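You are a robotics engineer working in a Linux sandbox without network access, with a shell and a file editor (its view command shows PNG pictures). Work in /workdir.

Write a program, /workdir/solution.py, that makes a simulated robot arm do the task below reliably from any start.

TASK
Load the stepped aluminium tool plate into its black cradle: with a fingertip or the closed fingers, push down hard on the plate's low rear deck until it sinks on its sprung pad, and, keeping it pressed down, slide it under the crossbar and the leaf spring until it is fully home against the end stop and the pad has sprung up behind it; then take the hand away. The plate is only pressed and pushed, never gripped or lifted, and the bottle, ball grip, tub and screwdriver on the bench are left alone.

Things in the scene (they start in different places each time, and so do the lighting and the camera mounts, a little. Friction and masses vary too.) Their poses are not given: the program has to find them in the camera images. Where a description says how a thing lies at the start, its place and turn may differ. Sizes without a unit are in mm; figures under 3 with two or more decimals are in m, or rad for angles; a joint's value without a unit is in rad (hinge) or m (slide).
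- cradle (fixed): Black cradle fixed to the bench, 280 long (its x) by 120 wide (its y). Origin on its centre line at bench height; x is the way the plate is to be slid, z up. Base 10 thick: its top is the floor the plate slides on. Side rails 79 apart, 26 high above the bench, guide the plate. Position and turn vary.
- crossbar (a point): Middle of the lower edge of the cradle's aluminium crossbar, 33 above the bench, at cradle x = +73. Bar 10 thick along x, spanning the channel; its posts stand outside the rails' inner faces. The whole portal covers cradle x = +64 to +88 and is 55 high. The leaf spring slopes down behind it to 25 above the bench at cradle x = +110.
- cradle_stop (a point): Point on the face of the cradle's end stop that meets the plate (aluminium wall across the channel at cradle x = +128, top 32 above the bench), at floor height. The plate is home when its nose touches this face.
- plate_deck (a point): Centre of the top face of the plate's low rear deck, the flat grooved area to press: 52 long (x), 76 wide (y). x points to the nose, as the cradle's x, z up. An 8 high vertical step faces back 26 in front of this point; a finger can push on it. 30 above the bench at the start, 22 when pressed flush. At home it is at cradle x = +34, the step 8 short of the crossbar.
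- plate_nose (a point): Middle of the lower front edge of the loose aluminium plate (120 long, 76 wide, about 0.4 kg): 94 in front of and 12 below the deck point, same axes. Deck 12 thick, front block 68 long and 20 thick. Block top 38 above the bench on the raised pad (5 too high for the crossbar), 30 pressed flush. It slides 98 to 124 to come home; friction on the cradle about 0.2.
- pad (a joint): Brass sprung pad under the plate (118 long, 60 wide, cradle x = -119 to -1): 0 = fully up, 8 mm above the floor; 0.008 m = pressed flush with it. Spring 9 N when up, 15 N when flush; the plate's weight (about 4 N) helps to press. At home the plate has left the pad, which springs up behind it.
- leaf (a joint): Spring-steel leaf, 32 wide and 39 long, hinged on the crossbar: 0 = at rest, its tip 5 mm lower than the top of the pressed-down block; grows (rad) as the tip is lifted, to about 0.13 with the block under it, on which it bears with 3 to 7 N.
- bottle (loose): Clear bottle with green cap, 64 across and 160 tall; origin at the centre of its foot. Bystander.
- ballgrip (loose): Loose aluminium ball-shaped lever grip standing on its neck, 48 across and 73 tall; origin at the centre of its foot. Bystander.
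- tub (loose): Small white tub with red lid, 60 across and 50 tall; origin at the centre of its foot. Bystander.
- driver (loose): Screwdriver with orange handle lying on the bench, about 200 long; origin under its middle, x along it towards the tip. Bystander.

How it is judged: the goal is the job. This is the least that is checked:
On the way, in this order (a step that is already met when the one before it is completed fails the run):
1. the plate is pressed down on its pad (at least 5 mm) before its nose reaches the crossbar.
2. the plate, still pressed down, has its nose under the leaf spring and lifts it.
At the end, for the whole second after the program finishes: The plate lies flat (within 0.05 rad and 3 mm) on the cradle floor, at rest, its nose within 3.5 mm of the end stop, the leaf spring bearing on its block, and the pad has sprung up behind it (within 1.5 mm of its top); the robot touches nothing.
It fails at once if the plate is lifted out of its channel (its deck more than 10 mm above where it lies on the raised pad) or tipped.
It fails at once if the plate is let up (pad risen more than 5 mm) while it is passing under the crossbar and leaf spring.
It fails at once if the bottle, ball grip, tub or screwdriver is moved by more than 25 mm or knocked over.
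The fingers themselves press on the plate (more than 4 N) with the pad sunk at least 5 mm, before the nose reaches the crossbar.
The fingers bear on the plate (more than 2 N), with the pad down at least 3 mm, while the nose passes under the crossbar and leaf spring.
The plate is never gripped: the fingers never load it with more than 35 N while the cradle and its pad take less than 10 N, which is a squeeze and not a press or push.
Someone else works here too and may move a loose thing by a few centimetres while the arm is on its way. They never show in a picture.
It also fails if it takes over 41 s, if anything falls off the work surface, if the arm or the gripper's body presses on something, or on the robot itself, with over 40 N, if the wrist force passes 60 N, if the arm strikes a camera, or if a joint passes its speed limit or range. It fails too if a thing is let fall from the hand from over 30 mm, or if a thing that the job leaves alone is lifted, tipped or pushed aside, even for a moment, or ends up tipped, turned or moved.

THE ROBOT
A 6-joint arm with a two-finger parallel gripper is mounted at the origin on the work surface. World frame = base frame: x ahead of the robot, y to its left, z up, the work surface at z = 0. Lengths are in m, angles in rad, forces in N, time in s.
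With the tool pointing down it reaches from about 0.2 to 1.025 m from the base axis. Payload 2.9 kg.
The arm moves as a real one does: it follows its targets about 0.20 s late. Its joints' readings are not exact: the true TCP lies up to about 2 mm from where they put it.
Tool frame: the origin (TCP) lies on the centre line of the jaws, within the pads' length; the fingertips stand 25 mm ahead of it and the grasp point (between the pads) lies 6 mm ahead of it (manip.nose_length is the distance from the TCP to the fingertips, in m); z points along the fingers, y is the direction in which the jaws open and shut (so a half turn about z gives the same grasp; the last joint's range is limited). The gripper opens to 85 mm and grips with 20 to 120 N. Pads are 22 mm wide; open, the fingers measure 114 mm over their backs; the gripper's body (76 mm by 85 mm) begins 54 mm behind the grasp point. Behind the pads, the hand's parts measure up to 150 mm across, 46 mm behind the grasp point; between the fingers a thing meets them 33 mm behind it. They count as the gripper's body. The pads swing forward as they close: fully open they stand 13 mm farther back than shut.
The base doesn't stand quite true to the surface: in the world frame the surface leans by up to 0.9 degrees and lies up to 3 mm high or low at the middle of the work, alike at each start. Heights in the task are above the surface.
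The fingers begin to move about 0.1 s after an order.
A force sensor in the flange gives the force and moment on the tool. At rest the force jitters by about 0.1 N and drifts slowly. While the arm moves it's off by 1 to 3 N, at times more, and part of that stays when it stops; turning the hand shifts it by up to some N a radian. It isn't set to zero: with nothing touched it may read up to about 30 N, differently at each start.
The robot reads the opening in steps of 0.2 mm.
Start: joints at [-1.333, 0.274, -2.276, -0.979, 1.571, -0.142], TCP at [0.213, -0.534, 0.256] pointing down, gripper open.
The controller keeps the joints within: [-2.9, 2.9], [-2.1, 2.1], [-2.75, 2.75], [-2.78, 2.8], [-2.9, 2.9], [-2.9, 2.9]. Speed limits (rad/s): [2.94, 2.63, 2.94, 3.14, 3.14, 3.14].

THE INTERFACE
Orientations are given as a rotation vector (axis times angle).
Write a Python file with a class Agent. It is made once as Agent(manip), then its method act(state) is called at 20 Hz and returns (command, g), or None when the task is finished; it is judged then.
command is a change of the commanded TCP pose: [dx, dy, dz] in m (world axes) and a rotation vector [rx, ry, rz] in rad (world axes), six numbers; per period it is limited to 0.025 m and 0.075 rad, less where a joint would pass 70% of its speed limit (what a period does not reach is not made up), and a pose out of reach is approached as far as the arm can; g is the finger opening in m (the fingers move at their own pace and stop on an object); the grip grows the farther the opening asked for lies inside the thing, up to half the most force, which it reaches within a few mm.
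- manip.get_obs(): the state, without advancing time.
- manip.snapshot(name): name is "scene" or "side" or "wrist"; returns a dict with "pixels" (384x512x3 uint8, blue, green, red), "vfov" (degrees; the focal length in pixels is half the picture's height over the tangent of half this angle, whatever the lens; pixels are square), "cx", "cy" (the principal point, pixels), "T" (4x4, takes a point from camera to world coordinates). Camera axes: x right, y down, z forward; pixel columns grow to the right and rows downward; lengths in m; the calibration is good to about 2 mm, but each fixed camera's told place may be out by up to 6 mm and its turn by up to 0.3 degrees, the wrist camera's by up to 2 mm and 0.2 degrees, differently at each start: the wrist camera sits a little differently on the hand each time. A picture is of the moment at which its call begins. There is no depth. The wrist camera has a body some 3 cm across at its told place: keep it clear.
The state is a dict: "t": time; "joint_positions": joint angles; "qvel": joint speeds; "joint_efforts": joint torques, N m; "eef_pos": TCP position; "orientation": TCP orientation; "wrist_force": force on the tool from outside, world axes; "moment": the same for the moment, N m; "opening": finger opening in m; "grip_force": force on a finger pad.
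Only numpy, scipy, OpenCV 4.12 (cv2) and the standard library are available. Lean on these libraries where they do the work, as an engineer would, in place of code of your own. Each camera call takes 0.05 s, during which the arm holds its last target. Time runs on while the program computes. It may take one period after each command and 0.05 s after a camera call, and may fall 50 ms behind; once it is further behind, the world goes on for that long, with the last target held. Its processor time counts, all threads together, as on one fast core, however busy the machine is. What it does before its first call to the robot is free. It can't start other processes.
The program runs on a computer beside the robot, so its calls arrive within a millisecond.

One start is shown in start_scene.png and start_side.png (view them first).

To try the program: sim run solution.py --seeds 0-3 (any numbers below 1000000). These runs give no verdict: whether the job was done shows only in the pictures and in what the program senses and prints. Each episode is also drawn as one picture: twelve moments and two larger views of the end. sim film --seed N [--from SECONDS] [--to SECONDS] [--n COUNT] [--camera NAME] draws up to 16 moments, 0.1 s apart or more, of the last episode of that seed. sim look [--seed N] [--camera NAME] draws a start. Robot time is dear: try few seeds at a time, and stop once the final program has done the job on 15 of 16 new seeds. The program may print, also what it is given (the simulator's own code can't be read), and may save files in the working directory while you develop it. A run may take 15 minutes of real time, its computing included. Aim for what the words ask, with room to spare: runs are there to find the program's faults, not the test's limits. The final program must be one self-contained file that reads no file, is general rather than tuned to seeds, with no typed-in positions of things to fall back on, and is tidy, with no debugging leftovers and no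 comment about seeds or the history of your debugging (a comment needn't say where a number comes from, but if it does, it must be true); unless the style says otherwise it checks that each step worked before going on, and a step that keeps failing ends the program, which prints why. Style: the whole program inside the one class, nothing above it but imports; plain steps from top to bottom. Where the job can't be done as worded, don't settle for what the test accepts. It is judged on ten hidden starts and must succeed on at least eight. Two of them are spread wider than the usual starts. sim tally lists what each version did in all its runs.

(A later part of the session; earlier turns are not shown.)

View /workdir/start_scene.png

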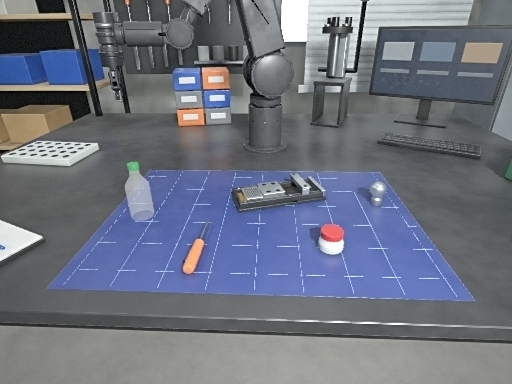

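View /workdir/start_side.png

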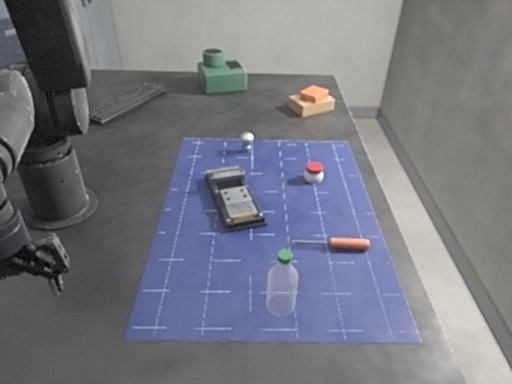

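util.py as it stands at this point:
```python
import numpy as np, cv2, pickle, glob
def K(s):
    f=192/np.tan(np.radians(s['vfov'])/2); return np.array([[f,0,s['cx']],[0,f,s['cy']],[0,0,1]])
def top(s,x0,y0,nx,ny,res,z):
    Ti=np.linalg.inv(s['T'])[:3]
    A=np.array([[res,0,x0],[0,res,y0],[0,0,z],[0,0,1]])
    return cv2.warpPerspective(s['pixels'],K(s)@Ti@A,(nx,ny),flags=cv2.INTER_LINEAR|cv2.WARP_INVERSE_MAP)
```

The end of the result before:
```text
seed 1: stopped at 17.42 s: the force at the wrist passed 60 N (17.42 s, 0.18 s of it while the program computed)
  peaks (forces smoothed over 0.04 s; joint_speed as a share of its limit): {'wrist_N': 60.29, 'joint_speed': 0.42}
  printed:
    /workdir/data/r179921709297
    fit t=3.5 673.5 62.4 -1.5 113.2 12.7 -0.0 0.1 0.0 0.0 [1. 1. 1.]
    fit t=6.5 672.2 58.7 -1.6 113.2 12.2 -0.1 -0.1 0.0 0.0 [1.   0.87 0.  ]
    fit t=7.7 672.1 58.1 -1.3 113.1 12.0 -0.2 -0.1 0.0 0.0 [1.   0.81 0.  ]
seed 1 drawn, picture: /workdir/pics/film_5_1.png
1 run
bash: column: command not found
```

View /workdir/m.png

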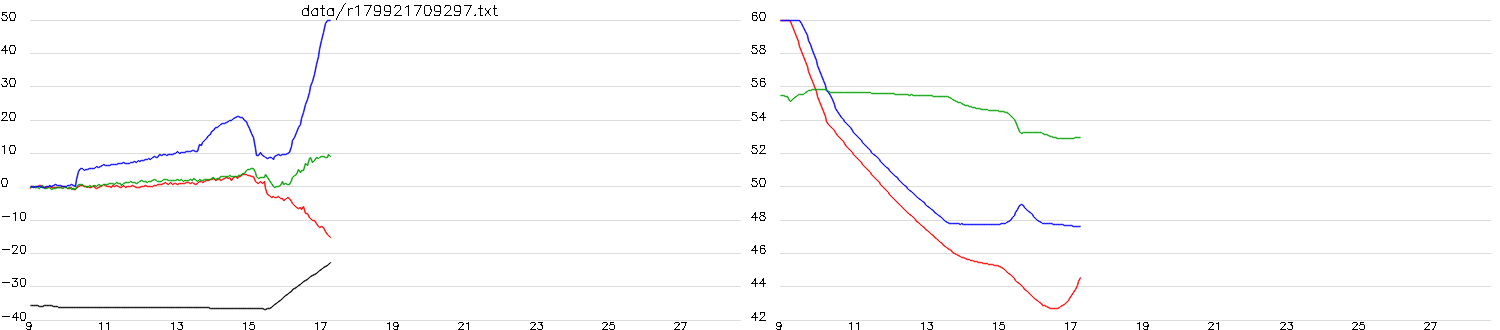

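```bash
cd /workdir; awk 'NR%2==0 || NR>120 {for(i=1;i<=NF;i++)printf "%8.1f",$i; print ""}' $(ls data/r*.txt|tail -1)
cat > kin.py <<'E'
from util import *
from scipy.optimize import least_squares
d=pickle.load(open('data/q0.pkl','rb'))
Q=np.array([v[1]['joint_positions'] for v in d.values()]); P=np.array([v[1]['eef_pos'] for v in d.values()])
for q,p in zip(Q,P):
    print(q.round(4), np.round([p[0]*np.cos(q[0])+p[1]*np.sin(q[0]), -p[0]*np.sin(q[0])+p[1]*np.cos(q[0]),p[2]],4))
E
python3 kin.py
```

```text
     9.1   -72.0    -0.2    61.4   -71.5    -0.5    62.6    -0.1    -0.1    -0.1  -127.7   875.4 -1979.7 -1284.0  1572.1    -8.2   -24.2    30.8   -12.8     0.9
     9.2   -72.0    -0.2    60.8   -71.5    -0.6    62.6    -0.3    -0.2     0.1  -127.7   875.4 -1979.7 -1284.0  1572.1   -10.3   -16.6    31.0   -13.5     0.9
     9.3   -72.0    -0.2    60.2   -71.7    -0.8    62.9     0.3    -0.5     0.1  -127.7   875.5 -1979.5 -1285.0  1572.1   -12.4    -7.5    31.0   -12.5     0.8
     9.4   -72.0    -0.2    59.6   -71.7    -0.8    62.1     0.1     0.5    -0.1  -127.7   877.1 -1979.2 -1286.2  1572.1   -14.5   -15.8    30.6   -12.8     0.8
     9.5   -72.0    -0.2    59.0   -71.5    -0.6    60.9    -0.3    -0.6    -0.1  -127.7   879.2 -1979.0 -1287.1  1572.1   -16.6   -19.6    30.9   -12.8     0.7
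     9.6   -72.0    -0.2    58.4   -71.5    -0.5    60.1    -0.0    -0.3     0.2  -127.7   880.9 -1978.8 -1288.2  1572.1   -18.7   -19.2    30.9   -12.8     0.6
     9.7   -72.0    -0.2    57.8   -71.6    -0.5    59.6    -0.3    -0.7     0.2  -127.9   882.2 -1978.5 -1289.3  1572.1   -17.3   -18.0    30.8   -12.8     0.5
     9.8   -72.0    -0.2    57.2   -72.1    -0.3    59.1    -0.4    -0.4     0.4  -128.6   883.4 -1978.3 -1290.5  1572.1   -15.3   -17.5    30.7   -12.8     0.5
     9.9   -72.0    -0.2    56.6   -72.3    -0.2    58.5    -0.2    -0.1     0.3  -129.0   884.7 -1978.0 -1291.6  1572.1   -15.5   -17.7    30.7   -12.8     0.4
    10.0   -72.0    -0.2    56.0   -72.3    -0.2    57.9     0.0    -0.2    -0.1  -129.0   886.1 -1977.8 -1292.7  1572.1   -15.6   -17.9    30.7   -12.8     0.3
    10.1   -72.0    -0.2    55.4   -72.3    -0.2    57.3    -0.6    -0.7     0.4  -129.0   887.5 -1977.6 -1293.8  1572.1   -15.3   -18.0    30.7   -12.8     0.3
    10.2   -72.0    -0.2    54.8   -72.3    -0.2    56.7    -0.3    -0.8     0.6  -129.0   888.9 -1977.3 -1295.0  1572.1   -15.0   -18.0    30.6   -12.8     0.2
    10.3   -72.0    -0.2    54.2   -72.3    -0.2    56.1    -0.9    -0.7     0.0  -129.0   890.2 -1977.1 -1296.1  1572.1   -14.7   -18.0    30.6   -12.8     0.1
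    10.4   -72.0    -0.2    53.8   -72.4    -0.3    55.6     0.0     0.6     4.6  -129.0   891.5 -1976.7 -1297.6  1572.1   -14.4   -16.3    30.1   -11.9     0.1
    10.5   -72.0    -0.2    53.5   -72.5    -0.4    55.2     0.4     0.5     5.4  -129.0   892.7 -1976.4 -1298.6  1572.1   -14.1   -15.7    29.6   -12.0     0.0
    10.6   -72.0    -0.2    53.2   -72.5    -0.3    54.7    -0.0     0.0     5.2  -129.0   893.8 -1976.2 -1299.4  1572.1   -13.7   -16.4    29.4   -11.7    -0.1
    10.7   -72.0    -0.2    53.0   -72.5    -0.3    54.3    -0.2     0.3     5.4  -129.0   894.6 -1976.0 -1300.1  1572.1   -13.6   -16.0    29.2   -11.7    -0.1
    10.8   -72.0    -0.2    52.7   -72.5    -0.3    54.0     0.3    -0.0     5.4  -129.1   895.3 -1975.9 -1300.6  1572.1   -13.6   -15.4    29.2   -11.7    -0.1
    10.9   -72.0    -0.2    52.4   -72.5    -0.3    53.8    -0.4    -0.1     6.0  -129.0   895.9 -1975.8 -1301.1  1572.1   -13.6   -15.2    29.3   -11.7    -0.1
    11.0   -72.0    -0.2    52.2   -72.5    -0.3    53.5     0.1     0.4     6.1  -129.0   896.5 -1975.7 -1301.6  1572.1   -13.6   -15.2    29.3   -11.7    -0.1
    11.1   -72.0    -0.2    51.9   -72.5    -0.3    53.3     0.5     0.7     6.7  -129.1   897.1 -1975.6 -1302.2  1572.1   -13.6   -15.1    29.3   -11.6    -0.1
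    11.2   -72.0    -0.2    51.7   -72.5    -0.3    53.0     0.2     0.6     6.3  -129.0   897.7 -1975.5 -1302.6  1572.1   -13.6   -15.1    29.3   -11.6    -0.1
    11.3   -72.0    -0.2    51.4   -72.5    -0.4    52.8    -0.2     0.8     6.5  -129.0   898.2 -1975.4 -1303.1  1572.1   -13.6   -15.0    29.3   -11.6    -0.1
    11.4   -72.0    -0.2    51.2   -72.5    -0.3    52.5     0.0     0.6     6.8  -129.0   898.8 -1975.3 -1303.6  1572.1   -13.6   -14.9    29.3   -11.6    -0.1
    11.5   -72.0    -0.2    51.0   -72.5    -0.4    52.3    -0.1     1.1     7.1  -129.0   899.3 -1975.2 -1304.0  1572.1   -13.6   -14.8    29.3   -11.6    -0.1
    11.6   -72.0    -0.2    50.7   -72.5    -0.4    52.1    -0.1     0.5     7.1  -129.1   899.9 -1975.0 -1304.5  1572.1   -13.6   -14.8    29.3   -11.6    -0.1
    11.7   -72.0    -0.2    50.5   -72.5    -0.4    51.9    -0.2     1.2     6.8  -129.0   900.4 -1974.9 -1305.0  1572.1   -13.6   -14.7    29.2   -11.5    -0.1
    11.8   -72.0    -0.2    50.2   -72.5    -0.4    51.6     0.0     1.3     6.8  -129.0   901.0 -1974.8 -1305.5  1572.1   -13.6   -14.6    29.1   -11.5    -0.1
    11.9   -72.0    -0.2    50.0   -72.5    -0.4    51.4     0.2     1.4     7.2  -129.0   901.5 -1974.7 -1305.9  1572.1   -13.6   -14.5    29.1   -11.4    -0.1
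    12.0   -72.0    -0.2    49.8   -72.5    -0.4    51.2    -0.2     1.1     7.3  -129.0   902.1 -1974.6 -1306.4  1572.1   -13.6   -14.4    29.1   -11.4    -0.1
    12.1   -72.0    -0.2    49.5   -72.5    -0.4    51.0    -0.2     1.5     7.7  -129.0   902.6 -1974.4 -1306.8  1572.1   -13.6   -14.3    29.0   -11.4    -0.1
    12.2   -72.0    -0.2    49.3   -72.5    -0.4    50.7     0.0     1.5     7.8  -129.0   903.1 -1974.3 -1307.3  1572.1   -13.6   -14.3    29.0   -11.3    -0.1
    12.3   -72.0    -0.2    49.1   -72.5    -0.5    50.5     0.1     1.2     8.2  -129.0   903.6 -1974.2 -1307.7  1572.1   -13.6   -14.2    28.9   -11.3    -0.1
    12.4   -72.0    -0.2    48.9   -72.5    -0.5    50.3     0.1     1.7     8.3  -129.0   904.1 -1974.1 -1308.2  1572.1   -13.6   -14.1    28.9   -11.3    -0.1
    12.5   -72.0    -0.2    48.6   -72.5    -0.5    50.1     0.5     2.0     9.0  -129.0   904.6 -1974.0 -1308.6  1572.1   -13.6   -14.1    28.9   -11.3    -0.1
    12.6   -72.0    -0.2    48.4   -72.5    -0.5    49.9     0.7     1.5     8.8  -129.1   905.1 -1973.9 -1309.0  1572.1   -13.6   -14.0    28.8   -11.2    -0.1
    12.7   -72.0    -0.2    48.2   -72.5    -0.5    49.7     0.6     1.6     9.4  -129.0   905.6 -1973.8 -1309.4  1572.1   -13.6   -13.9    28.8   -11.2    -0.1
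    12.8   -72.0    -0.2    48.0   -72.5    -0.5    49.5     1.2     2.1     9.6  -129.0   906.1 -1973.7 -1309.8  1572.1   -13.6   -13.9    28.8   -11.2    -0.1
    12.9   -72.0    -0.2    47.8   -72.5    -0.5    49.3     0.8     1.8     9.7  -129.0   906.6 -1973.6 -1310.2  1572.1   -13.6   -13.8    28.7   -11.1    -0.1
    13.0   -72.0    -0.2    47.6   -72.5    -0.5    49.1     0.7     1.7     9.5  -129.0   907.0 -1973.5 -1310.6  1572.1   -13.6   -13.7    28.6   -11.1    -0.1
    13.1   -72.0    -0.2    47.4   -72.6    -0.5    48.9     1.0     2.0    10.0  -129.0   907.5 -1973.3 -1311.0  1572.1   -13.6   -13.6    28.6   -11.1    -0.1
    13.2   -72.0    -0.2    47.2   -72.6    -0.5    48.7     0.9     1.9    10.0  -129.0   907.9 -1973.3 -1311.4  1572.1   -13.6   -13.6    28.6   -11.0    -0.1
    13.3   -72.0    -0.2    47.0   -72.6    -0.6    48.6     1.1     1.7    10.3  -129.0   908.4 -1973.1 -1311.8  1572.1   -13.6   -13.5    28.5   -11.0    -0.1
    13.4   -72.0    -0.2    46.9   -72.6    -0.6    48.4     1.3     1.8    10.5  -129.0   908.8 -1973.0 -1312.1  1572.1   -13.6   -13.4    28.5   -11.0    -0.1
    13.5   -72.0    -0.2    46.7   -72.6    -0.6    48.2     0.8     2.0    10.6  -129.0   909.2 -1973.0 -1312.5  1572.1   -13.6   -13.4    28.5   -11.0    -0.1
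    13.6   -72.0    -0.2    46.5   -72.6    -0.6    48.0     1.1     2.4    10.7  -129.0   909.6 -1972.8 -1312.9  1572.1   -13.6   -13.3    28.4   -10.9    -0.1
    13.7   -72.0    -0.2    46.3   -72.6    -0.6    47.8     1.0     1.6    10.5  -129.0   910.1 -1972.8 -1313.2  1572.1   -13.6   -13.3    28.4   -10.9    -0.1
    13.8   -72.0    -0.2    46.1   -72.7    -0.7    47.8     1.4     2.0    12.4  -129.0   910.4 -1972.6 -1313.8  1572.1   -13.6   -12.2    27.9   -10.4    -0.1
    13.9   -72.0    -0.2    46.0   -72.7    -0.8    47.8     1.5     2.1    13.8  -129.0   910.7 -1972.4 -1314.3  1572.1   -13.6   -11.2    27.4   -10.2    -0.1
    14.0   -72.0    -0.2    45.9   -72.8    -0.9    47.8     1.9     2.2    15.4  -129.0   911.0 -1972.2 -1314.8  1572.1   -13.6   -10.5    27.1    -9.9    -0.1
    14.1   -72.0    -0.2    45.8   -72.8    -1.0    47.8     2.2     2.4    16.6  -129.0   911.2 -1972.0 -1315.3  1572.1   -13.6    -9.8    26.8    -9.6    -0.1
    14.2   -72.0    -0.2    45.7   -72.9    -1.1    47.8     1.7     2.2    17.8  -129.0   911.5 -1971.9 -1315.6  1572.1   -13.6    -9.2    26.6    -9.4    -0.1
    14.3   -72.0    -0.2    45.6   -72.9    -1.2    47.8     2.5     2.6    18.4  -129.0   911.6 -1971.8 -1316.0  1572.1   -13.6    -8.7    26.3    -9.2    -0.1
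    14.4   -72.0    -0.2    45.6   -73.0    -1.2    47.8     2.3     3.1    18.9  -129.0   911.8 -1971.7 -1316.2  1572.1   -13.6    -8.2    26.1    -9.1    -0.1
    14.5   -72.0    -0.2    45.5   -73.0    -1.3    47.7     2.8     3.1    19.2  -129.0   911.9 -1971.6 -1316.5  1572.1   -13.6    -7.8    26.0    -8.9    -0.1
    14.6   -72.0    -0.2    45.5   -73.0    -1.3    47.7     2.8     3.4    19.8  -129.0   912.0 -1971.5 -1316.7  1572.1   -13.6    -7.5    25.8    -8.8    -0.1
    14.7   -71.9    -0.2    45.4   -73.0    -1.4    47.7     2.7     3.1    20.4  -129.0   912.1 -1971.4 -1316.9  1572.1   -13.6    -7.2    25.7    -8.7    -0.1
    14.8   -71.5    -0.2    45.4   -73.1    -1.4    47.7     2.5     3.1    21.1  -129.0   912.2 -1971.4 -1317.0  1572.1   -13.3    -7.1    25.4    -8.6    -0.1
    14.9   -71.1    -0.1    45.4   -73.1    -1.4    47.7     3.0     3.4    20.6  -129.0   912.3 -1971.4 -1317.2  1572.1   -12.1    -7.2    24.3    -8.8    -0.1
    15.0   -70.4    -0.1    45.3   -73.1    -1.4    47.7     3.6     3.9    19.9  -129.0   912.3 -1971.4 -1317.4  1572.1    -9.9    -7.9    22.3    -9.2    -0.1
    15.0   -70.0    -0.0    45.3   -73.1    -1.4    47.7     3.5     4.7    19.6  -129.0   912.4 -1971.4 -1317.5  1572.1    -8.5    -8.4    21.0    -9.4    -0.1
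    15.1   -69.6     0.0    45.2   -73.1    -1.4    47.7     3.3     5.0    18.6  -129.0   912.4 -1971.4 -1317.6  1572.1    -6.9    -9.0    19.5    -9.7    -0.1
    15.1   -69.2     0.1    45.2   -73.1    -1.5    47.8     3.4     5.1    17.6  -129.0   912.4 -1971.4 -1317.8  1572.1    -5.1    -9.7    17.8   -10.0    -0.1
    15.2   -68.7     0.1    45.1   -73.1    -1.5    47.8     3.2     5.5    16.1  -129.0   912.5 -1971.5 -1318.0  1572.1    -3.0   -10.5    15.8   -10.3    -0.1
    15.2   -68.1     0.1    45.1   -73.1    -1.5    47.8     3.0     5.4    14.7  -129.0   912.5 -1971.5 -1318.2  1572.1    -0.7   -11.4    13.7   -10.7    -0.1
    15.3   -67.5     0.2    45.0   -73.1    -1.5    47.8     1.7     4.2    11.5  -129.0   912.6 -1971.5 -1318.5  1572.1     1.8   -12.5    11.4   -11.0    -0.1
    15.3   -66.9     0.2    44.9   -73.2    -1.6    47.8     1.2     3.0     9.5  -129.0   912.7 -1971.5 -1318.9  1572.1     4.5   -13.6     8.9   -11.2    -0.1
    15.4   -66.3     0.2    44.8   -73.2    -1.6    47.9     0.9     2.6     9.5  -129.0   912.8 -1971.5 -1319.4  1572.1     7.5   -14.3     6.3   -11.3    -0.1
    15.4   -65.6     0.2    44.7   -73.3    -1.7    48.0     1.4     2.9    10.1  -129.0   912.9 -1971.5 -1320.1  1572.1    10.8   -14.3     3.5   -11.3    -0.1
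    15.5   -64.8     0.2    44.6   -73.3    -1.8    48.1     1.0     2.7     9.3  -129.0   912.9 -1971.5 -1320.8  1572.1    14.3   -14.2     0.7   -11.3    -0.1
    15.5   -64.0     0.3    44.5   -73.4    -2.0    48.3     1.5     2.8     8.9  -129.0   913.0 -1971.5 -1321.6  1572.1    18.0   -14.1    -2.3   -11.3    -0.1
    15.6   -63.2     0.3    44.4   -73.4    -2.1    48.5    -0.6     3.7     8.6  -129.0   913.0 -1971.5 -1322.4  1572.1    19.1   -14.2    -5.5   -11.3    -0.1
    15.6   -62.4     0.3    44.3   -73.3    -2.4    48.6    -2.2     2.9     8.3  -128.5   913.1 -1971.4 -1323.4  1572.1    19.3   -14.0    -8.8   -10.9    -0.1
    15.7   -61.5     0.3    44.2   -72.9    -2.7    48.9    -2.8     1.8     8.7  -127.9   913.1 -1971.5 -1324.5  1572.0    19.3   -13.6   -10.1   -10.6    -0.1
    15.7   -60.6     0.3    44.1   -72.4    -2.8    48.9    -3.3     0.9     8.7  -127.1   913.1 -1972.2 -1325.6  1572.0    19.4   -13.0    -9.1   -10.3    -0.1
    15.8   -59.7     0.3    44.0   -71.6    -2.8    48.9    -3.0     0.2     8.3  -126.2   913.1 -1973.2 -1326.7  1572.1    19.1   -12.7    -8.3   -10.2    -0.1
    15.8   -58.8     0.3    43.9   -70.7    -2.8    48.8    -3.1    -0.2     9.0  -125.2   913.1 -1974.3 -1327.8  1572.1    18.4   -12.5    -8.2   -10.1    -0.1
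    15.9   -57.9     0.3    43.8   -69.9    -2.7    48.6    -3.1     0.2     9.3  -124.1   913.1 -1975.3 -1328.8  1572.1    18.2   -12.4    -8.2   -10.1    -0.1
    15.9   -57.0     0.3    43.6   -69.0    -2.8    48.5    -3.0     0.1     9.5  -123.0   913.2 -1976.3 -1329.9  1572.1    18.2   -12.4    -8.3   -10.1    -0.1
    16.0   -56.1     0.3    43.5   -68.1    -2.8    48.4    -3.5     0.5     9.5  -121.8   913.2 -1977.3 -1330.9  1572.1    18.3   -12.4    -8.3   -10.1    -0.1
    16.0   -55.2     0.3    43.4   -67.2    -2.8    48.3    -3.5     1.4     9.7  -120.7   913.2 -1978.2 -1331.9  1572.1    18.4   -12.5    -8.3   -10.1    -0.1
    16.1   -54.3     0.4    43.3   -66.3    -2.8    48.2    -4.2     0.7     9.7  -119.6   913.3 -1979.2 -1332.9  1572.0    18.5   -12.5    -8.3   -10.1    -0.1
    16.1   -53.4     0.4    43.2   -65.4    -2.8    48.1    -3.9     0.9     9.6  -118.5   913.3 -1980.2 -1334.0  1572.0    18.6   -12.4    -8.3   -10.1    -0.1
    16.2   -52.5     0.4    43.1   -64.5    -2.8    48.0    -3.4     0.8    10.1  -117.4   913.4 -1981.2 -1335.0  1572.0    18.6   -12.3    -8.3   -10.1    -0.1
    16.2   -51.6     0.4    43.0   -63.6    -2.8    47.9    -3.7     0.8    10.2  -116.3   913.4 -1982.2 -1336.0  1572.0    18.7   -12.3    -8.3   -10.1    -0.1
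    16.3   -50.7     0.4    43.0   -62.7    -2.8    47.8    -4.4     1.8    12.0  -115.2   913.4 -1983.2 -1337.1  1572.0    18.9   -11.8    -8.4    -9.8    -0.1
    16.3   -49.8     0.4    42.9   -61.9    -2.8    47.8    -5.0     2.8    13.8  -114.1   913.4 -1984.1 -1338.3  1572.0    19.8   -11.4    -8.6    -9.5    -0.1
    16.4   -48.9     0.4    42.8   -61.1    -2.9    47.8    -5.6     3.4    14.9  -113.1   913.4 -1985.0 -1339.5  1572.0    20.5   -11.3    -8.9    -9.2    -0.1
    16.4   -48.0     0.5    42.8   -60.4    -2.9    47.8    -6.2     3.6    16.4  -112.1   913.4 -1985.9 -1340.7  1572.0    20.9   -11.3    -9.3    -9.0    -0.1
    16.5   -47.1     0.5    42.8   -59.6    -2.9    47.8    -6.6     5.1    17.8  -111.1   913.4 -1986.8 -1341.9  1571.9    21.3   -11.5    -9.6    -8.7    -0.1
    16.5   -46.2     0.5    42.7   -58.8    -3.0    47.8    -6.2     4.2    18.6  -110.0   913.4 -1987.8 -1343.0  1572.0    21.6   -11.9   -10.0    -8.3    -0.1
    16.6   -45.3     0.6    42.7   -58.0    -3.0    47.8    -6.7     4.8    20.3  -109.0   913.4 -1988.7 -1344.2  1571.9    22.1   -12.5   -10.4    -8.0    -0.1
    16.6   -44.4     0.6    42.7   -57.2    -3.0    47.8    -6.1     4.8    22.1  -108.0   913.4 -1989.6 -1345.5  1571.9    22.6   -13.3   -10.7    -7.7    -0.1
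    16.7   -43.5     0.7    42.7   -56.4    -3.1    47.7    -7.9     6.8    24.7  -106.9   913.4 -1990.6 -1346.7  1571.9    22.9   -14.3   -11.2    -7.3    -0.1
    16.7   -42.6     0.7    42.7   -55.6    -3.1    47.7    -8.0     6.4    26.0  -105.9   913.4 -1991.5 -1347.9  1571.9    23.1   -15.6   -11.7    -6.8    -0.1
    16.8   -41.7     0.8    42.8   -54.8    -3.1    47.7    -9.3     8.4    28.2  -104.9   913.3 -1992.4 -1349.1  1571.8    24.0   -17.1   -12.1    -6.4    -0.1
    16.8   -40.8     0.8    42.8   -54.0    -3.1    47.7    -9.7     8.8    30.0  -103.9   913.3 -1993.4 -1350.3  1571.8    24.8   -19.0   -12.5    -5.9    -0.1
    16.9   -39.9     0.9    42.9   -53.3    -3.1    47.7   -10.1     7.3    31.7  -102.9   913.3 -1994.3 -1351.5  1571.4    25.2   -21.1   -13.2    -5.4     0.3
    16.9   -39.0     0.9    43.0   -52.6    -3.1    47.7   -10.2     7.8    33.8  -101.8   913.3 -1995.3 -1352.7  1571.1    24.9   -23.5   -14.1    -5.0     0.4
    17.0   -38.1     1.0    43.1   -51.8    -3.1    47.7   -11.1     8.8    36.7  -100.8   913.3 -1996.2 -1353.9  1570.7    25.5   -26.2   -14.8    -4.4     0.6
    17.0   -37.2     1.1    43.2   -51.0    -3.1    47.7   -11.9     8.4    38.9   -99.8   913.3 -1997.2 -1355.1  1570.5    25.9   -29.2   -15.5    -3.9     0.7
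    17.1   -36.3     1.1    43.3   -50.3    -3.1    47.7   -12.2     8.9    41.1   -98.7   913.3 -1998.1 -1356.2  1570.3    26.4   -32.5   -16.3    -3.3     0.8
    17.1   -35.4     1.2    43.5   -49.5    -3.1    47.6   -12.0     9.2    43.9   -97.7   913.3 -1999.0 -1357.4  1570.1    26.8   -36.1   -17.2    -2.7     0.9
    17.2   -34.5     1.3    43.6   -48.8    -3.1    47.6   -12.3     9.0    46.2   -96.7   913.2 -2000.0 -1358.6  1569.8    27.2   -40.2   -18.1    -2.0     1.1
    17.2   -33.6     1.4    43.9   -48.0    -3.1    47.6   -13.4     8.9    49.0   -95.7   913.2 -2000.9 -1359.7  1569.6    27.6   -44.6   -19.2    -1.4     1.2
    17.3   -32.7     1.4    44.1   -47.3    -3.1    47.6   -14.4     8.8    51.9   -94.7   913.2 -2001.8 -1360.8  1569.3    28.1   -49.3   -20.3    -0.7     1.3
    17.3   -31.8     1.5    44.3   -46.5    -3.1    47.6   -14.8     9.6    53.7   -93.6   913.2 -2002.7 -1362.0  1569.1    28.5   -54.4   -21.4    -0.0     1.5
    17.4   -30.9     1.6    44.5   -45.8    -3.1    47.6   -15.3     9.0    56.6   -92.6   913.2 -2003.6 -1363.1  1568.9    28.9   -60.0   -22.6     0.7     1.6
[-1.3333  0.2743 -2.2762 -0.9785  1.5708 -0.1423] [0.5688 0.0815 0.2558]
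[-1.3333  0.2743 -2.2762 -0.9785  1.5708 -0.1423] [0.5688 0.0815 0.2558]
[-1.3333  0.2743 -2.2762 -0.9785  1.5708 -0.1423] [0.5688 0.0815 0.2558]
[-0.136   0.313  -2.1936 -0.9369  1.5708 -0.1356] [0.5994 0.0815 0.2605]
[-0.1356  0.6119 -2.2658 -1.3089  1.5708  0.3531] [0.5998 0.0815 0.141 ]
[-0.1838  0.387  -2.2659 -1.0818  1.5708 -1.2656] [0.5856 0.0815 0.22  ]
[-0.2505  0.6218 -2.3492 -1.4013  1.5721 -1.3327] [0.5699 0.0818 0.1308]
[-0.2506  0.7735 -2.3436 -1.5478  1.5721 -1.3327] [0.5699 0.0818 0.0811]
[-0.2506  0.774  -2.3436 -1.5478  1.5721 -1.3327] [0.5699 0.0818 0.0809]
```

```bash
cd /workdir; cat > probe2.py <<'E'
import numpy as np, pickle
from scipy.spatial.transform import Rotation as R
class Agent:
    def __init__(s,m): s.m=m; s.L=[]; s.g=s.run()
    def act(s,st):
        s.st=st; c=next(s.g,None)
        if c is None: pickle.dump(s.L,open('/workdir/data/id.pkl','wb')); return None
        s.L.append((st,s.p.copy(),s.r.as_rotvec())); s.p=s.p+c[:3]; s.r=R.from_rotvec(c[3:])*s.r
        return c,0.
    def go(s,dp,dr,T,w=10,smooth=True):
        u=np.linspace(0,1,int(T*20)+1); u=np.diff(3*u**2-2*u**3 if smooth else u)
        for a in u: yield np.r_[dp,dr]*a
        for i in range(w): yield np.zeros(6)
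    def run(s):
        s.p=np.array(s.st['eef_pos']); s.r=R.from_rotvec(s.st['orientation'])
        yield from s.go([.6,0,.26]-s.p,(R.from_euler('xz',[np.pi,0])*s.r.inv()).as_rotvec(),2.5)
        yield from s.go([.1,0,0],[0,.3,0],1,4)
        yield from s.go([-.1,0,-.05],[0,-.5,0],1,4)
        yield from s.go([0,0,-.05],[0,.2,0],1,30)
        yield from s.go([0,0,.008],[0,0,0],2,20,False)
        yield from s.go([0,0,-.004],[0,0,0],.05,30,False)
        yield from s.go([0,0,.002],[0,0,0],.05,30,False)
        yield from s.go([.02,0,0],[0,0,0],2,10,False)
        yield from s.go([-.02,0,0],[0,0,0],2,20,False)
E
sim run probe2.py --seeds 2
cat > kin.py <<'E'
from util import *
from scipy.optimize import least_squares
from scipy.spatial.transform import Rotation as R
L=pickle.load(open('data/id.pkl','rb'))
Q=np.array([l[0]['joint_positions'] for l in L]); P=np.array([l[0]['eef_pos'] for l in L]); TAU=np.array([l[0]['joint_efforts'] for l in L]); t=np.array([l[0]['t'] for l in L])
def pl(q): return np.exp(-1j*np.stack([0*q[...,1],q[...,1],q[...,1]-q[...,2],q[...,1]-q[...,2]+q[...,3]],-1))
w=P[:,0]*np.cos(Q[:,0])+P[:,1]*np.sin(Q[:,0])+1j*P[:,2]; m=t>3
c=np.linalg.lstsq(pl(Q[m]),w[m],rcond=None)[0]; print(c.round(4),abs(pl(Q[m])@c-w[m]).max())
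QC=[]
for l,q in zip(L,Q):
    p=l[1]; r=np.sqrt(p[0]**2+p[1]**2-.0815**2); a=np.arctan2(p[1],p[0])-np.arctan2(.0815,r)
    z=R.from_rotvec(l[2]).apply([0,0,1]); pitch=np.pi/2+np.arctan2(-(z[0]*np.cos(a)+z[1]*np.sin(a)),-z[2])
    def f(x):
        e=pl(np.r_[0,x])@c-r-1j*p[2]; return [e.real,e.imag,x[0]-x[1]+x[2]-pitch]
    QC.append(np.r_[a,least_squares(f,q[1:4],xtol=1e-12).x])
QC=np.array(QC); i0=np.searchsorted(t,6.5)
for i in range(i0,len(t)):
    if i%2==0 or 11<t[i]<11.8: print('%.2f'%t[i],' | '.join('%7.2f %7.2f %6.1f'%((QC[i,j]-QC[i0+20,j])*1e3,(Q[i,j]-QC[i0+20,j])*1e3,TAU[i,j]) for j in (1,2,3)))
E
python3 kin.py
```

```text
seed 2: ran (20.8 s)
  peaks (forces smoothed over 0.04 s; joint_speed as a share of its limit): {'wrist_N': 1.08, 'joint_speed': 0.56}
seed 2 drawn, picture: /workdir/pics/film_6_2.png
1 run
[-3.00e-04+0.3216j -4.00e-04+0.4581j -2.00e-04+0.367j   2.02e-01+0.241j ] 3.70427995199246e-05
6.50    0.00   -2.34   -7.2 |   -0.00   -7.05   26.6 |   -0.00  -14.76   -0.6
6.60    0.00   -1.19   -5.4 |   -0.00   -3.14   28.5 |   -0.00   -6.64   -0.3
6.70    0.00   -1.00   -2.7 |   -0.00   -2.07   31.2 |   -0.00   -3.21   -0.1
6.80   -0.00   -1.02   -1.7 |    0.00   -1.55   31.7 |    0.00   -1.81   -0.0
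6.90   -0.00   -1.00   -0.6 |    0.00   -1.02   31.3 |    0.00   -1.25    0.0
7.00   -0.00   -1.01    0.5 |    0.00   -0.68   31.3 |    0.00   -1.03    0.0
7.10   -0.00   -1.01    1.7 |    0.00   -0.56   31.5 |    0.00   -0.91    0.0
7.20   -0.00   -1.02    2.9 |    0.00   -0.49   31.5 |    0.00   -0.86    0.0
7.30   -0.00   -1.01    4.0 |    0.00   -0.43   31.5 |    0.00   -0.83    0.0
7.40   -0.00   -1.01    5.2 |    0.00   -0.39   31.5 |    0.00   -0.82    0.0
7.50    0.00   -1.01    6.4 |    0.00   -0.37   31.5 |    0.00   -0.82    0.0
7.60   -0.00   -1.01    7.6 |   -0.00   -0.37   31.5 |    0.00   -0.82    0.0
7.70    0.00   -1.00    8.8 |    0.00   -0.36   31.5 |   -0.00   -0.81    0.0
7.80    0.00   -1.00    8.2 |   -0.00   -0.36   31.5 |   -0.00   -0.82    0.0
7.90    0.00   -0.07   -3.9 |    0.00   -0.34   31.4 |    0.00   -0.81    0.0
8.00   -1.09    0.49   -6.0 |    0.13   -0.35   31.5 |    1.22   -0.81    0.3
8.10   -2.18    0.49  -17.3 |    0.26   -0.33   31.9 |    2.44   -0.74    1.0
8.20   -3.27    0.49  -33.1 |    0.38   -0.34   32.5 |    3.65    1.00   -0.1
8.30   -4.36    0.48  -52.6 |    0.52   -0.35   33.3 |    4.87    1.95    0.1
8.40   -5.45    0.48  -75.8 |    0.65   -0.34   34.3 |    6.09    3.10    0.1
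8.50   -6.53    0.49 -102.6 |    0.78   -0.34   35.5 |    7.31    4.30    0.1
8.60   -7.62   -0.20 -114.1 |    0.91    0.44   31.3 |    8.54    5.58   -0.1
8.70   -8.71   -3.38 -103.9 |    1.05    1.07   30.6 |    9.76    6.67    0.1
8.80   -9.79   -6.77  -98.5 |    1.19    1.09   30.6 |   10.98    7.88    0.1
8.90  -10.88   -9.02  -99.2 |    1.32    1.09   30.5 |   12.20    9.10    0.1
9.00  -11.96  -10.39 -101.3 |    1.46    1.08   30.6 |   13.43   10.36    0.1
9.10  -13.05  -11.49 -102.3 |    1.60    1.08   30.9 |   14.65   11.58    0.0
9.20  -14.13  -12.61 -102.2 |    1.75    1.08   31.4 |   15.88   12.82    0.1
9.30  -15.21  -13.77 -102.0 |    1.89    1.08   32.2 |   17.10   14.03    0.1
9.40  -16.30  -14.92 -101.8 |    2.03    1.08   33.2 |   18.33   15.25    0.1
9.50  -17.38  -16.02 -101.9 |    2.18    1.08   34.4 |   19.56   16.48    0.1
9.60  -18.46  -17.11 -101.8 |    2.33    1.08   35.9 |   20.79   17.70    0.1
9.70  -19.54  -18.19 -101.9 |    2.47    1.89   31.7 |   22.01   18.94    0.1
9.80  -20.62  -19.28 -101.7 |    2.62    2.60   30.9 |   23.24   20.13    0.1
9.90  -21.70  -20.37 -101.7 |    2.77    2.61   31.0 |   24.47   21.40    0.1
10.00  -21.70  -21.43 -100.4 |    2.77    2.61   30.9 |   24.47   22.57    0.0
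10.10  -21.70  -22.13  -99.5 |    2.77    2.60   30.6 |   24.47   23.22    0.0
10.20  -21.70  -22.32 -100.4 |    2.77    2.61   30.4 |   24.47   23.51    0.0
10.30  -21.70  -22.33 -100.6 |    2.77    2.60   30.1 |   24.47   23.61    0.0
10.40  -21.70  -22.33 -100.7 |    2.77    2.60   29.8 |   24.47   23.65    0.0
10.50  -21.70  -22.33 -100.8 |    2.77    2.60   29.5 |   24.47   23.67    0.0
10.60  -21.70  -22.33 -100.9 |    2.77    2.60   29.3 |   24.47   23.67    0.0
10.70  -21.70  -22.33 -101.0 |    2.77    2.61   29.0 |   24.47   23.67    0.0
10.80  -21.70  -22.33 -101.1 |    2.77    2.60   28.7 |   24.47   23.68    0.0
10.90  -21.70  -22.33 -101.3 |    2.77    2.60   28.4 |   24.47   23.67    0.0
11.00  -10.88  -22.33  -60.6 |    1.32    2.61   26.1 |   12.20   23.67   -5.3
11.05  -10.88  -22.33  -33.3 |    1.32    2.60   24.3 |   12.20   23.67  -11.0
11.10  -10.88  -22.32  -12.1 |    1.32    2.58   22.8 |   12.20   23.26  -14.4
11.15  -10.88  -22.33    6.9 |    1.32    2.60   21.4 |   12.20   20.41  -12.8
11.20  -10.88  -22.02   13.1 |    1.32    2.60   20.0 |   12.20   17.57  -12.2
11.25  -10.88  -20.80    9.1 |    1.32    2.60   18.6 |   12.20   15.86  -12.5
11.30  -10.88  -18.96    2.5 |    1.32    2.60   17.3 |   12.20   14.83  -12.7
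11.35  -10.88  -16.98   -3.1 |    1.32    2.60   15.9 |   12.20   14.04  -12.7
11.40  -10.88  -15.22   -6.3 |    1.32    2.60   14.6 |   12.20   13.44  -12.8
11.45  -10.88  -13.88   -7.2 |    1.32    2.60   13.2 |   12.20   12.98  -12.8
11.50  -10.88  -12.99   -6.5 |    1.32    2.61   11.9 |   12.20   12.61  -12.8
11.55  -10.88  -12.47   -5.1 |    1.32    2.61   10.7 |   12.20   12.33  -12.8
11.60  -10.88  -12.21   -3.6 |    1.32    2.61    9.3 |   12.20   12.12  -12.8
11.65  -10.88  -12.08   -2.5 |    1.32    2.61    8.1 |   12.20   11.95  -12.7
11.70  -10.88  -12.01   -1.9 |    1.32    2.61    6.8 |   12.20   11.82  -12.7
11.75  -10.88  -11.95   -1.6 |    1.32    2.61    5.5 |   12.20   11.73  -12.7
11.80  -10.88  -11.89   -1.6 |    1.32    2.61    4.2 |   12.20   11.65  -12.7
11.90  -10.88  -11.76   -1.8 |    1.32    2.60    1.6 |   12.20   11.56  -12.7
12.00  -10.88  -11.65   -1.9 |    1.32    2.60   -1.0 |   12.20   11.50  -12.8
12.10  -10.88  -11.59   -1.9 |    1.32    2.61   -3.5 |   12.20   11.47  -12.7
12.20  -10.88  -11.57   -1.8 |    1.32    2.61   -6.1 |   12.20   11.44  -12.8
12.30  -10.88  -11.56   -1.7 |    1.32    2.00   -3.4 |   12.20   11.40  -12.7
12.40  -10.88  -11.56   -1.6 |    1.32    0.92   -1.4 |   12.20   11.38  -12.7
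12.50  -16.30  -11.56   -4.6 |    2.03    0.77   -1.8 |   18.33   11.39  -12.4
12.60  -16.30  -11.56  -35.5 |    2.03    0.76    0.1 |   18.33   11.39   -7.2
12.70  -16.30  -11.56  -55.7 |    2.03    0.77    1.7 |   18.33   11.39   -1.9
12.80  -16.30  -11.57  -73.9 |    2.03    0.78    3.2 |   18.33   11.90    0.8
12.90  -16.30  -11.57  -92.1 |    2.03    0.77    4.6 |   18.33   14.58   -0.1
13.00  -16.30  -11.56 -110.5 |    2.03    0.78    6.0 |   18.33   15.68    0.0
13.10  -16.30  -12.54 -107.2 |    2.03    0.77    7.5 |   18.33   16.44   -0.1
13.20  -16.30  -14.77  -99.2 |    2.03    0.77    8.9 |   18.33   16.78    0.1
13.30  -16.30  -16.26  -98.0 |    2.03    0.77   10.4 |   18.33   17.04    0.1
13.40  -16.30  -16.75  -99.9 |    2.03    0.77   11.9 |   18.33   17.24    0.0
13.50  -16.30  -16.79 -101.2 |    2.03    0.76   13.3 |   18.33   17.36    0.0
13.60  -16.30  -16.80 -101.8 |    2.03    0.77   14.7 |   18.33   17.41    0.0
13.70  -16.30  -16.79 -102.4 |    2.03    0.77   16.1 |   18.33   17.46    0.0
13.80  -16.30  -16.78 -103.0 |    2.03    0.78   17.6 |   18.33   17.48    0.0
13.90  -16.30  -16.79 -103.6 |    2.03    0.77   19.0 |   18.33   17.50    0.0
14.00  -16.30  -16.79 -104.2 |    2.03    0.78   20.4 |   18.33   17.51    0.0
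14.10  -15.36  -16.80 -102.7 |    4.82    0.78   24.0 |   20.17   17.61    0.1
14.20  -14.42  -16.80  -96.5 |    7.60    0.76   33.8 |   22.02   18.48    0.1
14.30  -13.47  -16.79  -86.8 |   10.39    2.16   36.2 |   23.86   19.97   -0.0
14.40  -12.52  -16.79  -74.1 |   13.17    6.30   32.0 |   25.70   21.57    0.1
14.50  -11.57  -16.80  -58.2 |   15.96   10.14   31.3 |   27.54   23.33    0.1
14.60  -10.62  -16.79  -38.9 |   18.75   13.01   32.5 |   29.38   25.17    0.1
14.70   -9.67  -16.79  -16.4 |   21.55   15.74   33.0 |   31.21   27.00    0.1
14.80   -8.71  -16.79    9.3 |   24.34   18.64   32.8 |   33.05   28.85    0.1
14.90   -7.75  -15.20    5.5 |   27.13   21.59   32.5 |   34.88   30.63    0.2
15.00   -6.78  -11.95   -3.3 |   29.93   24.37   32.8 |   36.71   32.56    0.0
15.10   -5.82   -9.25   -5.6 |   32.72   27.12   33.0 |   38.54   34.40    0.0
15.20   -4.85   -7.61   -4.0 |   35.52   29.93   32.9 |   40.37   36.21    0.1
15.30   -3.88   -6.55   -2.4 |   38.32   32.79   32.8 |   42.20   38.03    0.1
15.40   -2.90   -5.57   -2.0 |   41.12   35.60   32.9 |   44.03   39.85    0.1
15.50   -1.93   -4.54   -2.3 |   43.93   38.40   33.0 |   45.86   41.69    0.1
15.60   -0.95   -3.50   -2.5 |   46.73   41.19   33.0 |   47.68   43.52    0.1
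15.70    0.03   -2.48   -2.7 |   49.54   44.00   33.0 |   49.50   45.35    0.1
15.80    1.02   -1.49   -2.7 |   52.34   46.81   33.1 |   51.33   47.18    0.1
15.90    2.00   -0.51   -2.8 |   55.15   49.61   33.1 |   53.15   49.00    0.1
16.00    2.99    0.48   -2.8 |   57.96   52.42   33.2 |   54.97   50.83    0.1
16.10    2.99    1.44   -4.2 |   57.96   55.16   32.0 |   54.97   52.56   -0.0
16.20    2.99    2.09   -5.0 |   57.96   56.92   31.3 |   54.97   53.52    0.0
16.30    2.99    2.27   -4.1 |   57.96   57.35   32.4 |   54.97   53.95    0.0
16.40    2.99    2.27   -3.9 |   57.96   57.37   33.1 |   54.97   54.12    0.0
16.50    2.99    2.27   -3.8 |   57.96   57.37   33.5 |   54.97   54.17    0.0
16.60    2.00    2.27   -5.8 |   55.15   57.36   31.8 |   53.15   54.19   -0.4
16.70    1.02    2.27  -12.9 |   52.34   57.36   23.8 |   51.33   54.19   -2.4
16.80    0.03    2.27  -23.5 |   49.54   57.37   10.7 |   49.50   54.19   -6.0
16.90   -0.95    2.27  -37.4 |   46.73   57.36   -6.4 |   47.68   54.18  -10.9
17.00   -1.93    2.28  -54.6 |   43.93   54.53   -6.4 |   45.86   52.89  -13.1
17.10   -2.90    2.26  -74.9 |   41.12   48.78   -0.9 |   44.03   49.23  -12.8
17.20   -3.88    2.27  -98.7 |   38.32   44.25   -0.8 |   42.20   46.52  -12.8
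17.30   -4.85    1.99 -115.2 |   35.52   41.12   -2.3 |   40.37   44.09  -12.9
17.40   -5.82   -0.59 -106.6 |   32.72   38.17   -2.6 |   38.54   41.83  -12.8
17.50   -6.78   -3.81 -100.1 |   29.93   35.16   -2.6 |   36.71   39.70  -12.7
17.60   -7.75   -6.06  -99.8 |   27.13   32.20   -2.6 |   34.88   37.74  -12.8
17.70   -8.71   -7.39 -101.8 |   24.34   29.30   -2.6 |   33.05   35.84  -12.8
17.80   -9.67   -8.39 -102.9 |   21.55   26.44   -2.6 |   31.21   33.96  -12.8
17.90  -10.62   -9.36 -102.9 |   18.75   23.61   -2.7 |   29.38   32.07  -12.8
18.00  -11.57  -10.38 -102.6 |   15.96   20.81   -2.7 |   27.54   30.21  -12.8
18.10  -12.52  -11.39 -102.4 |   13.17   18.01   -2.8 |   25.70   28.35  -12.8
18.20  -13.47  -12.39 -102.3 |   10.39   15.22   -2.8 |   23.86   26.50  -12.8
18.30  -14.42  -13.34 -102.2 |    7.60   12.43   -2.8 |   22.02   24.66  -12.8
18.40  -15.36  -14.30 -102.1 |    4.82    9.63   -2.9 |   20.17   22.81  -12.8
18.50  -16.30  -15.23 -102.0 |    2.03    6.84   -2.9 |   18.33   20.97  -12.8
18.60  -16.30  -16.15 -100.7 |    2.03    4.13   -1.7 |   18.33   19.21  -12.7
18.70  -16.30  -16.76 -100.0 |    2.03    2.39   -1.1 |   18.33   18.23  -12.7
18.80  -16.30  -16.94 -100.8 |    2.03    1.95   -2.2 |   18.33   17.80  -12.7
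18.90  -16.30  -16.95 -101.0 |    2.03    1.94   -2.7 |   18.33   17.63  -12.7
19.00  -16.30  -16.94 -101.1 |    2.03    1.85   -2.6 |   18.33   17.57  -12.7
19.10  -16.30  -16.94 -101.2 |    2.03    1.74   -2.5 |   18.33   17.55  -12.7
19.20  -16.30  -16.94 -101.3 |    2.03    1.70   -2.6 |   18.33   17.54  -12.8
19.30  -16.30  -16.94 -101.4 |    2.03    1.69   -2.6 |   18.33   17.54  -12.7
19.40  -16.30  -16.94 -101.5 |    2.03    1.69   -2.6 |   18.33   17.53  -12.8
```

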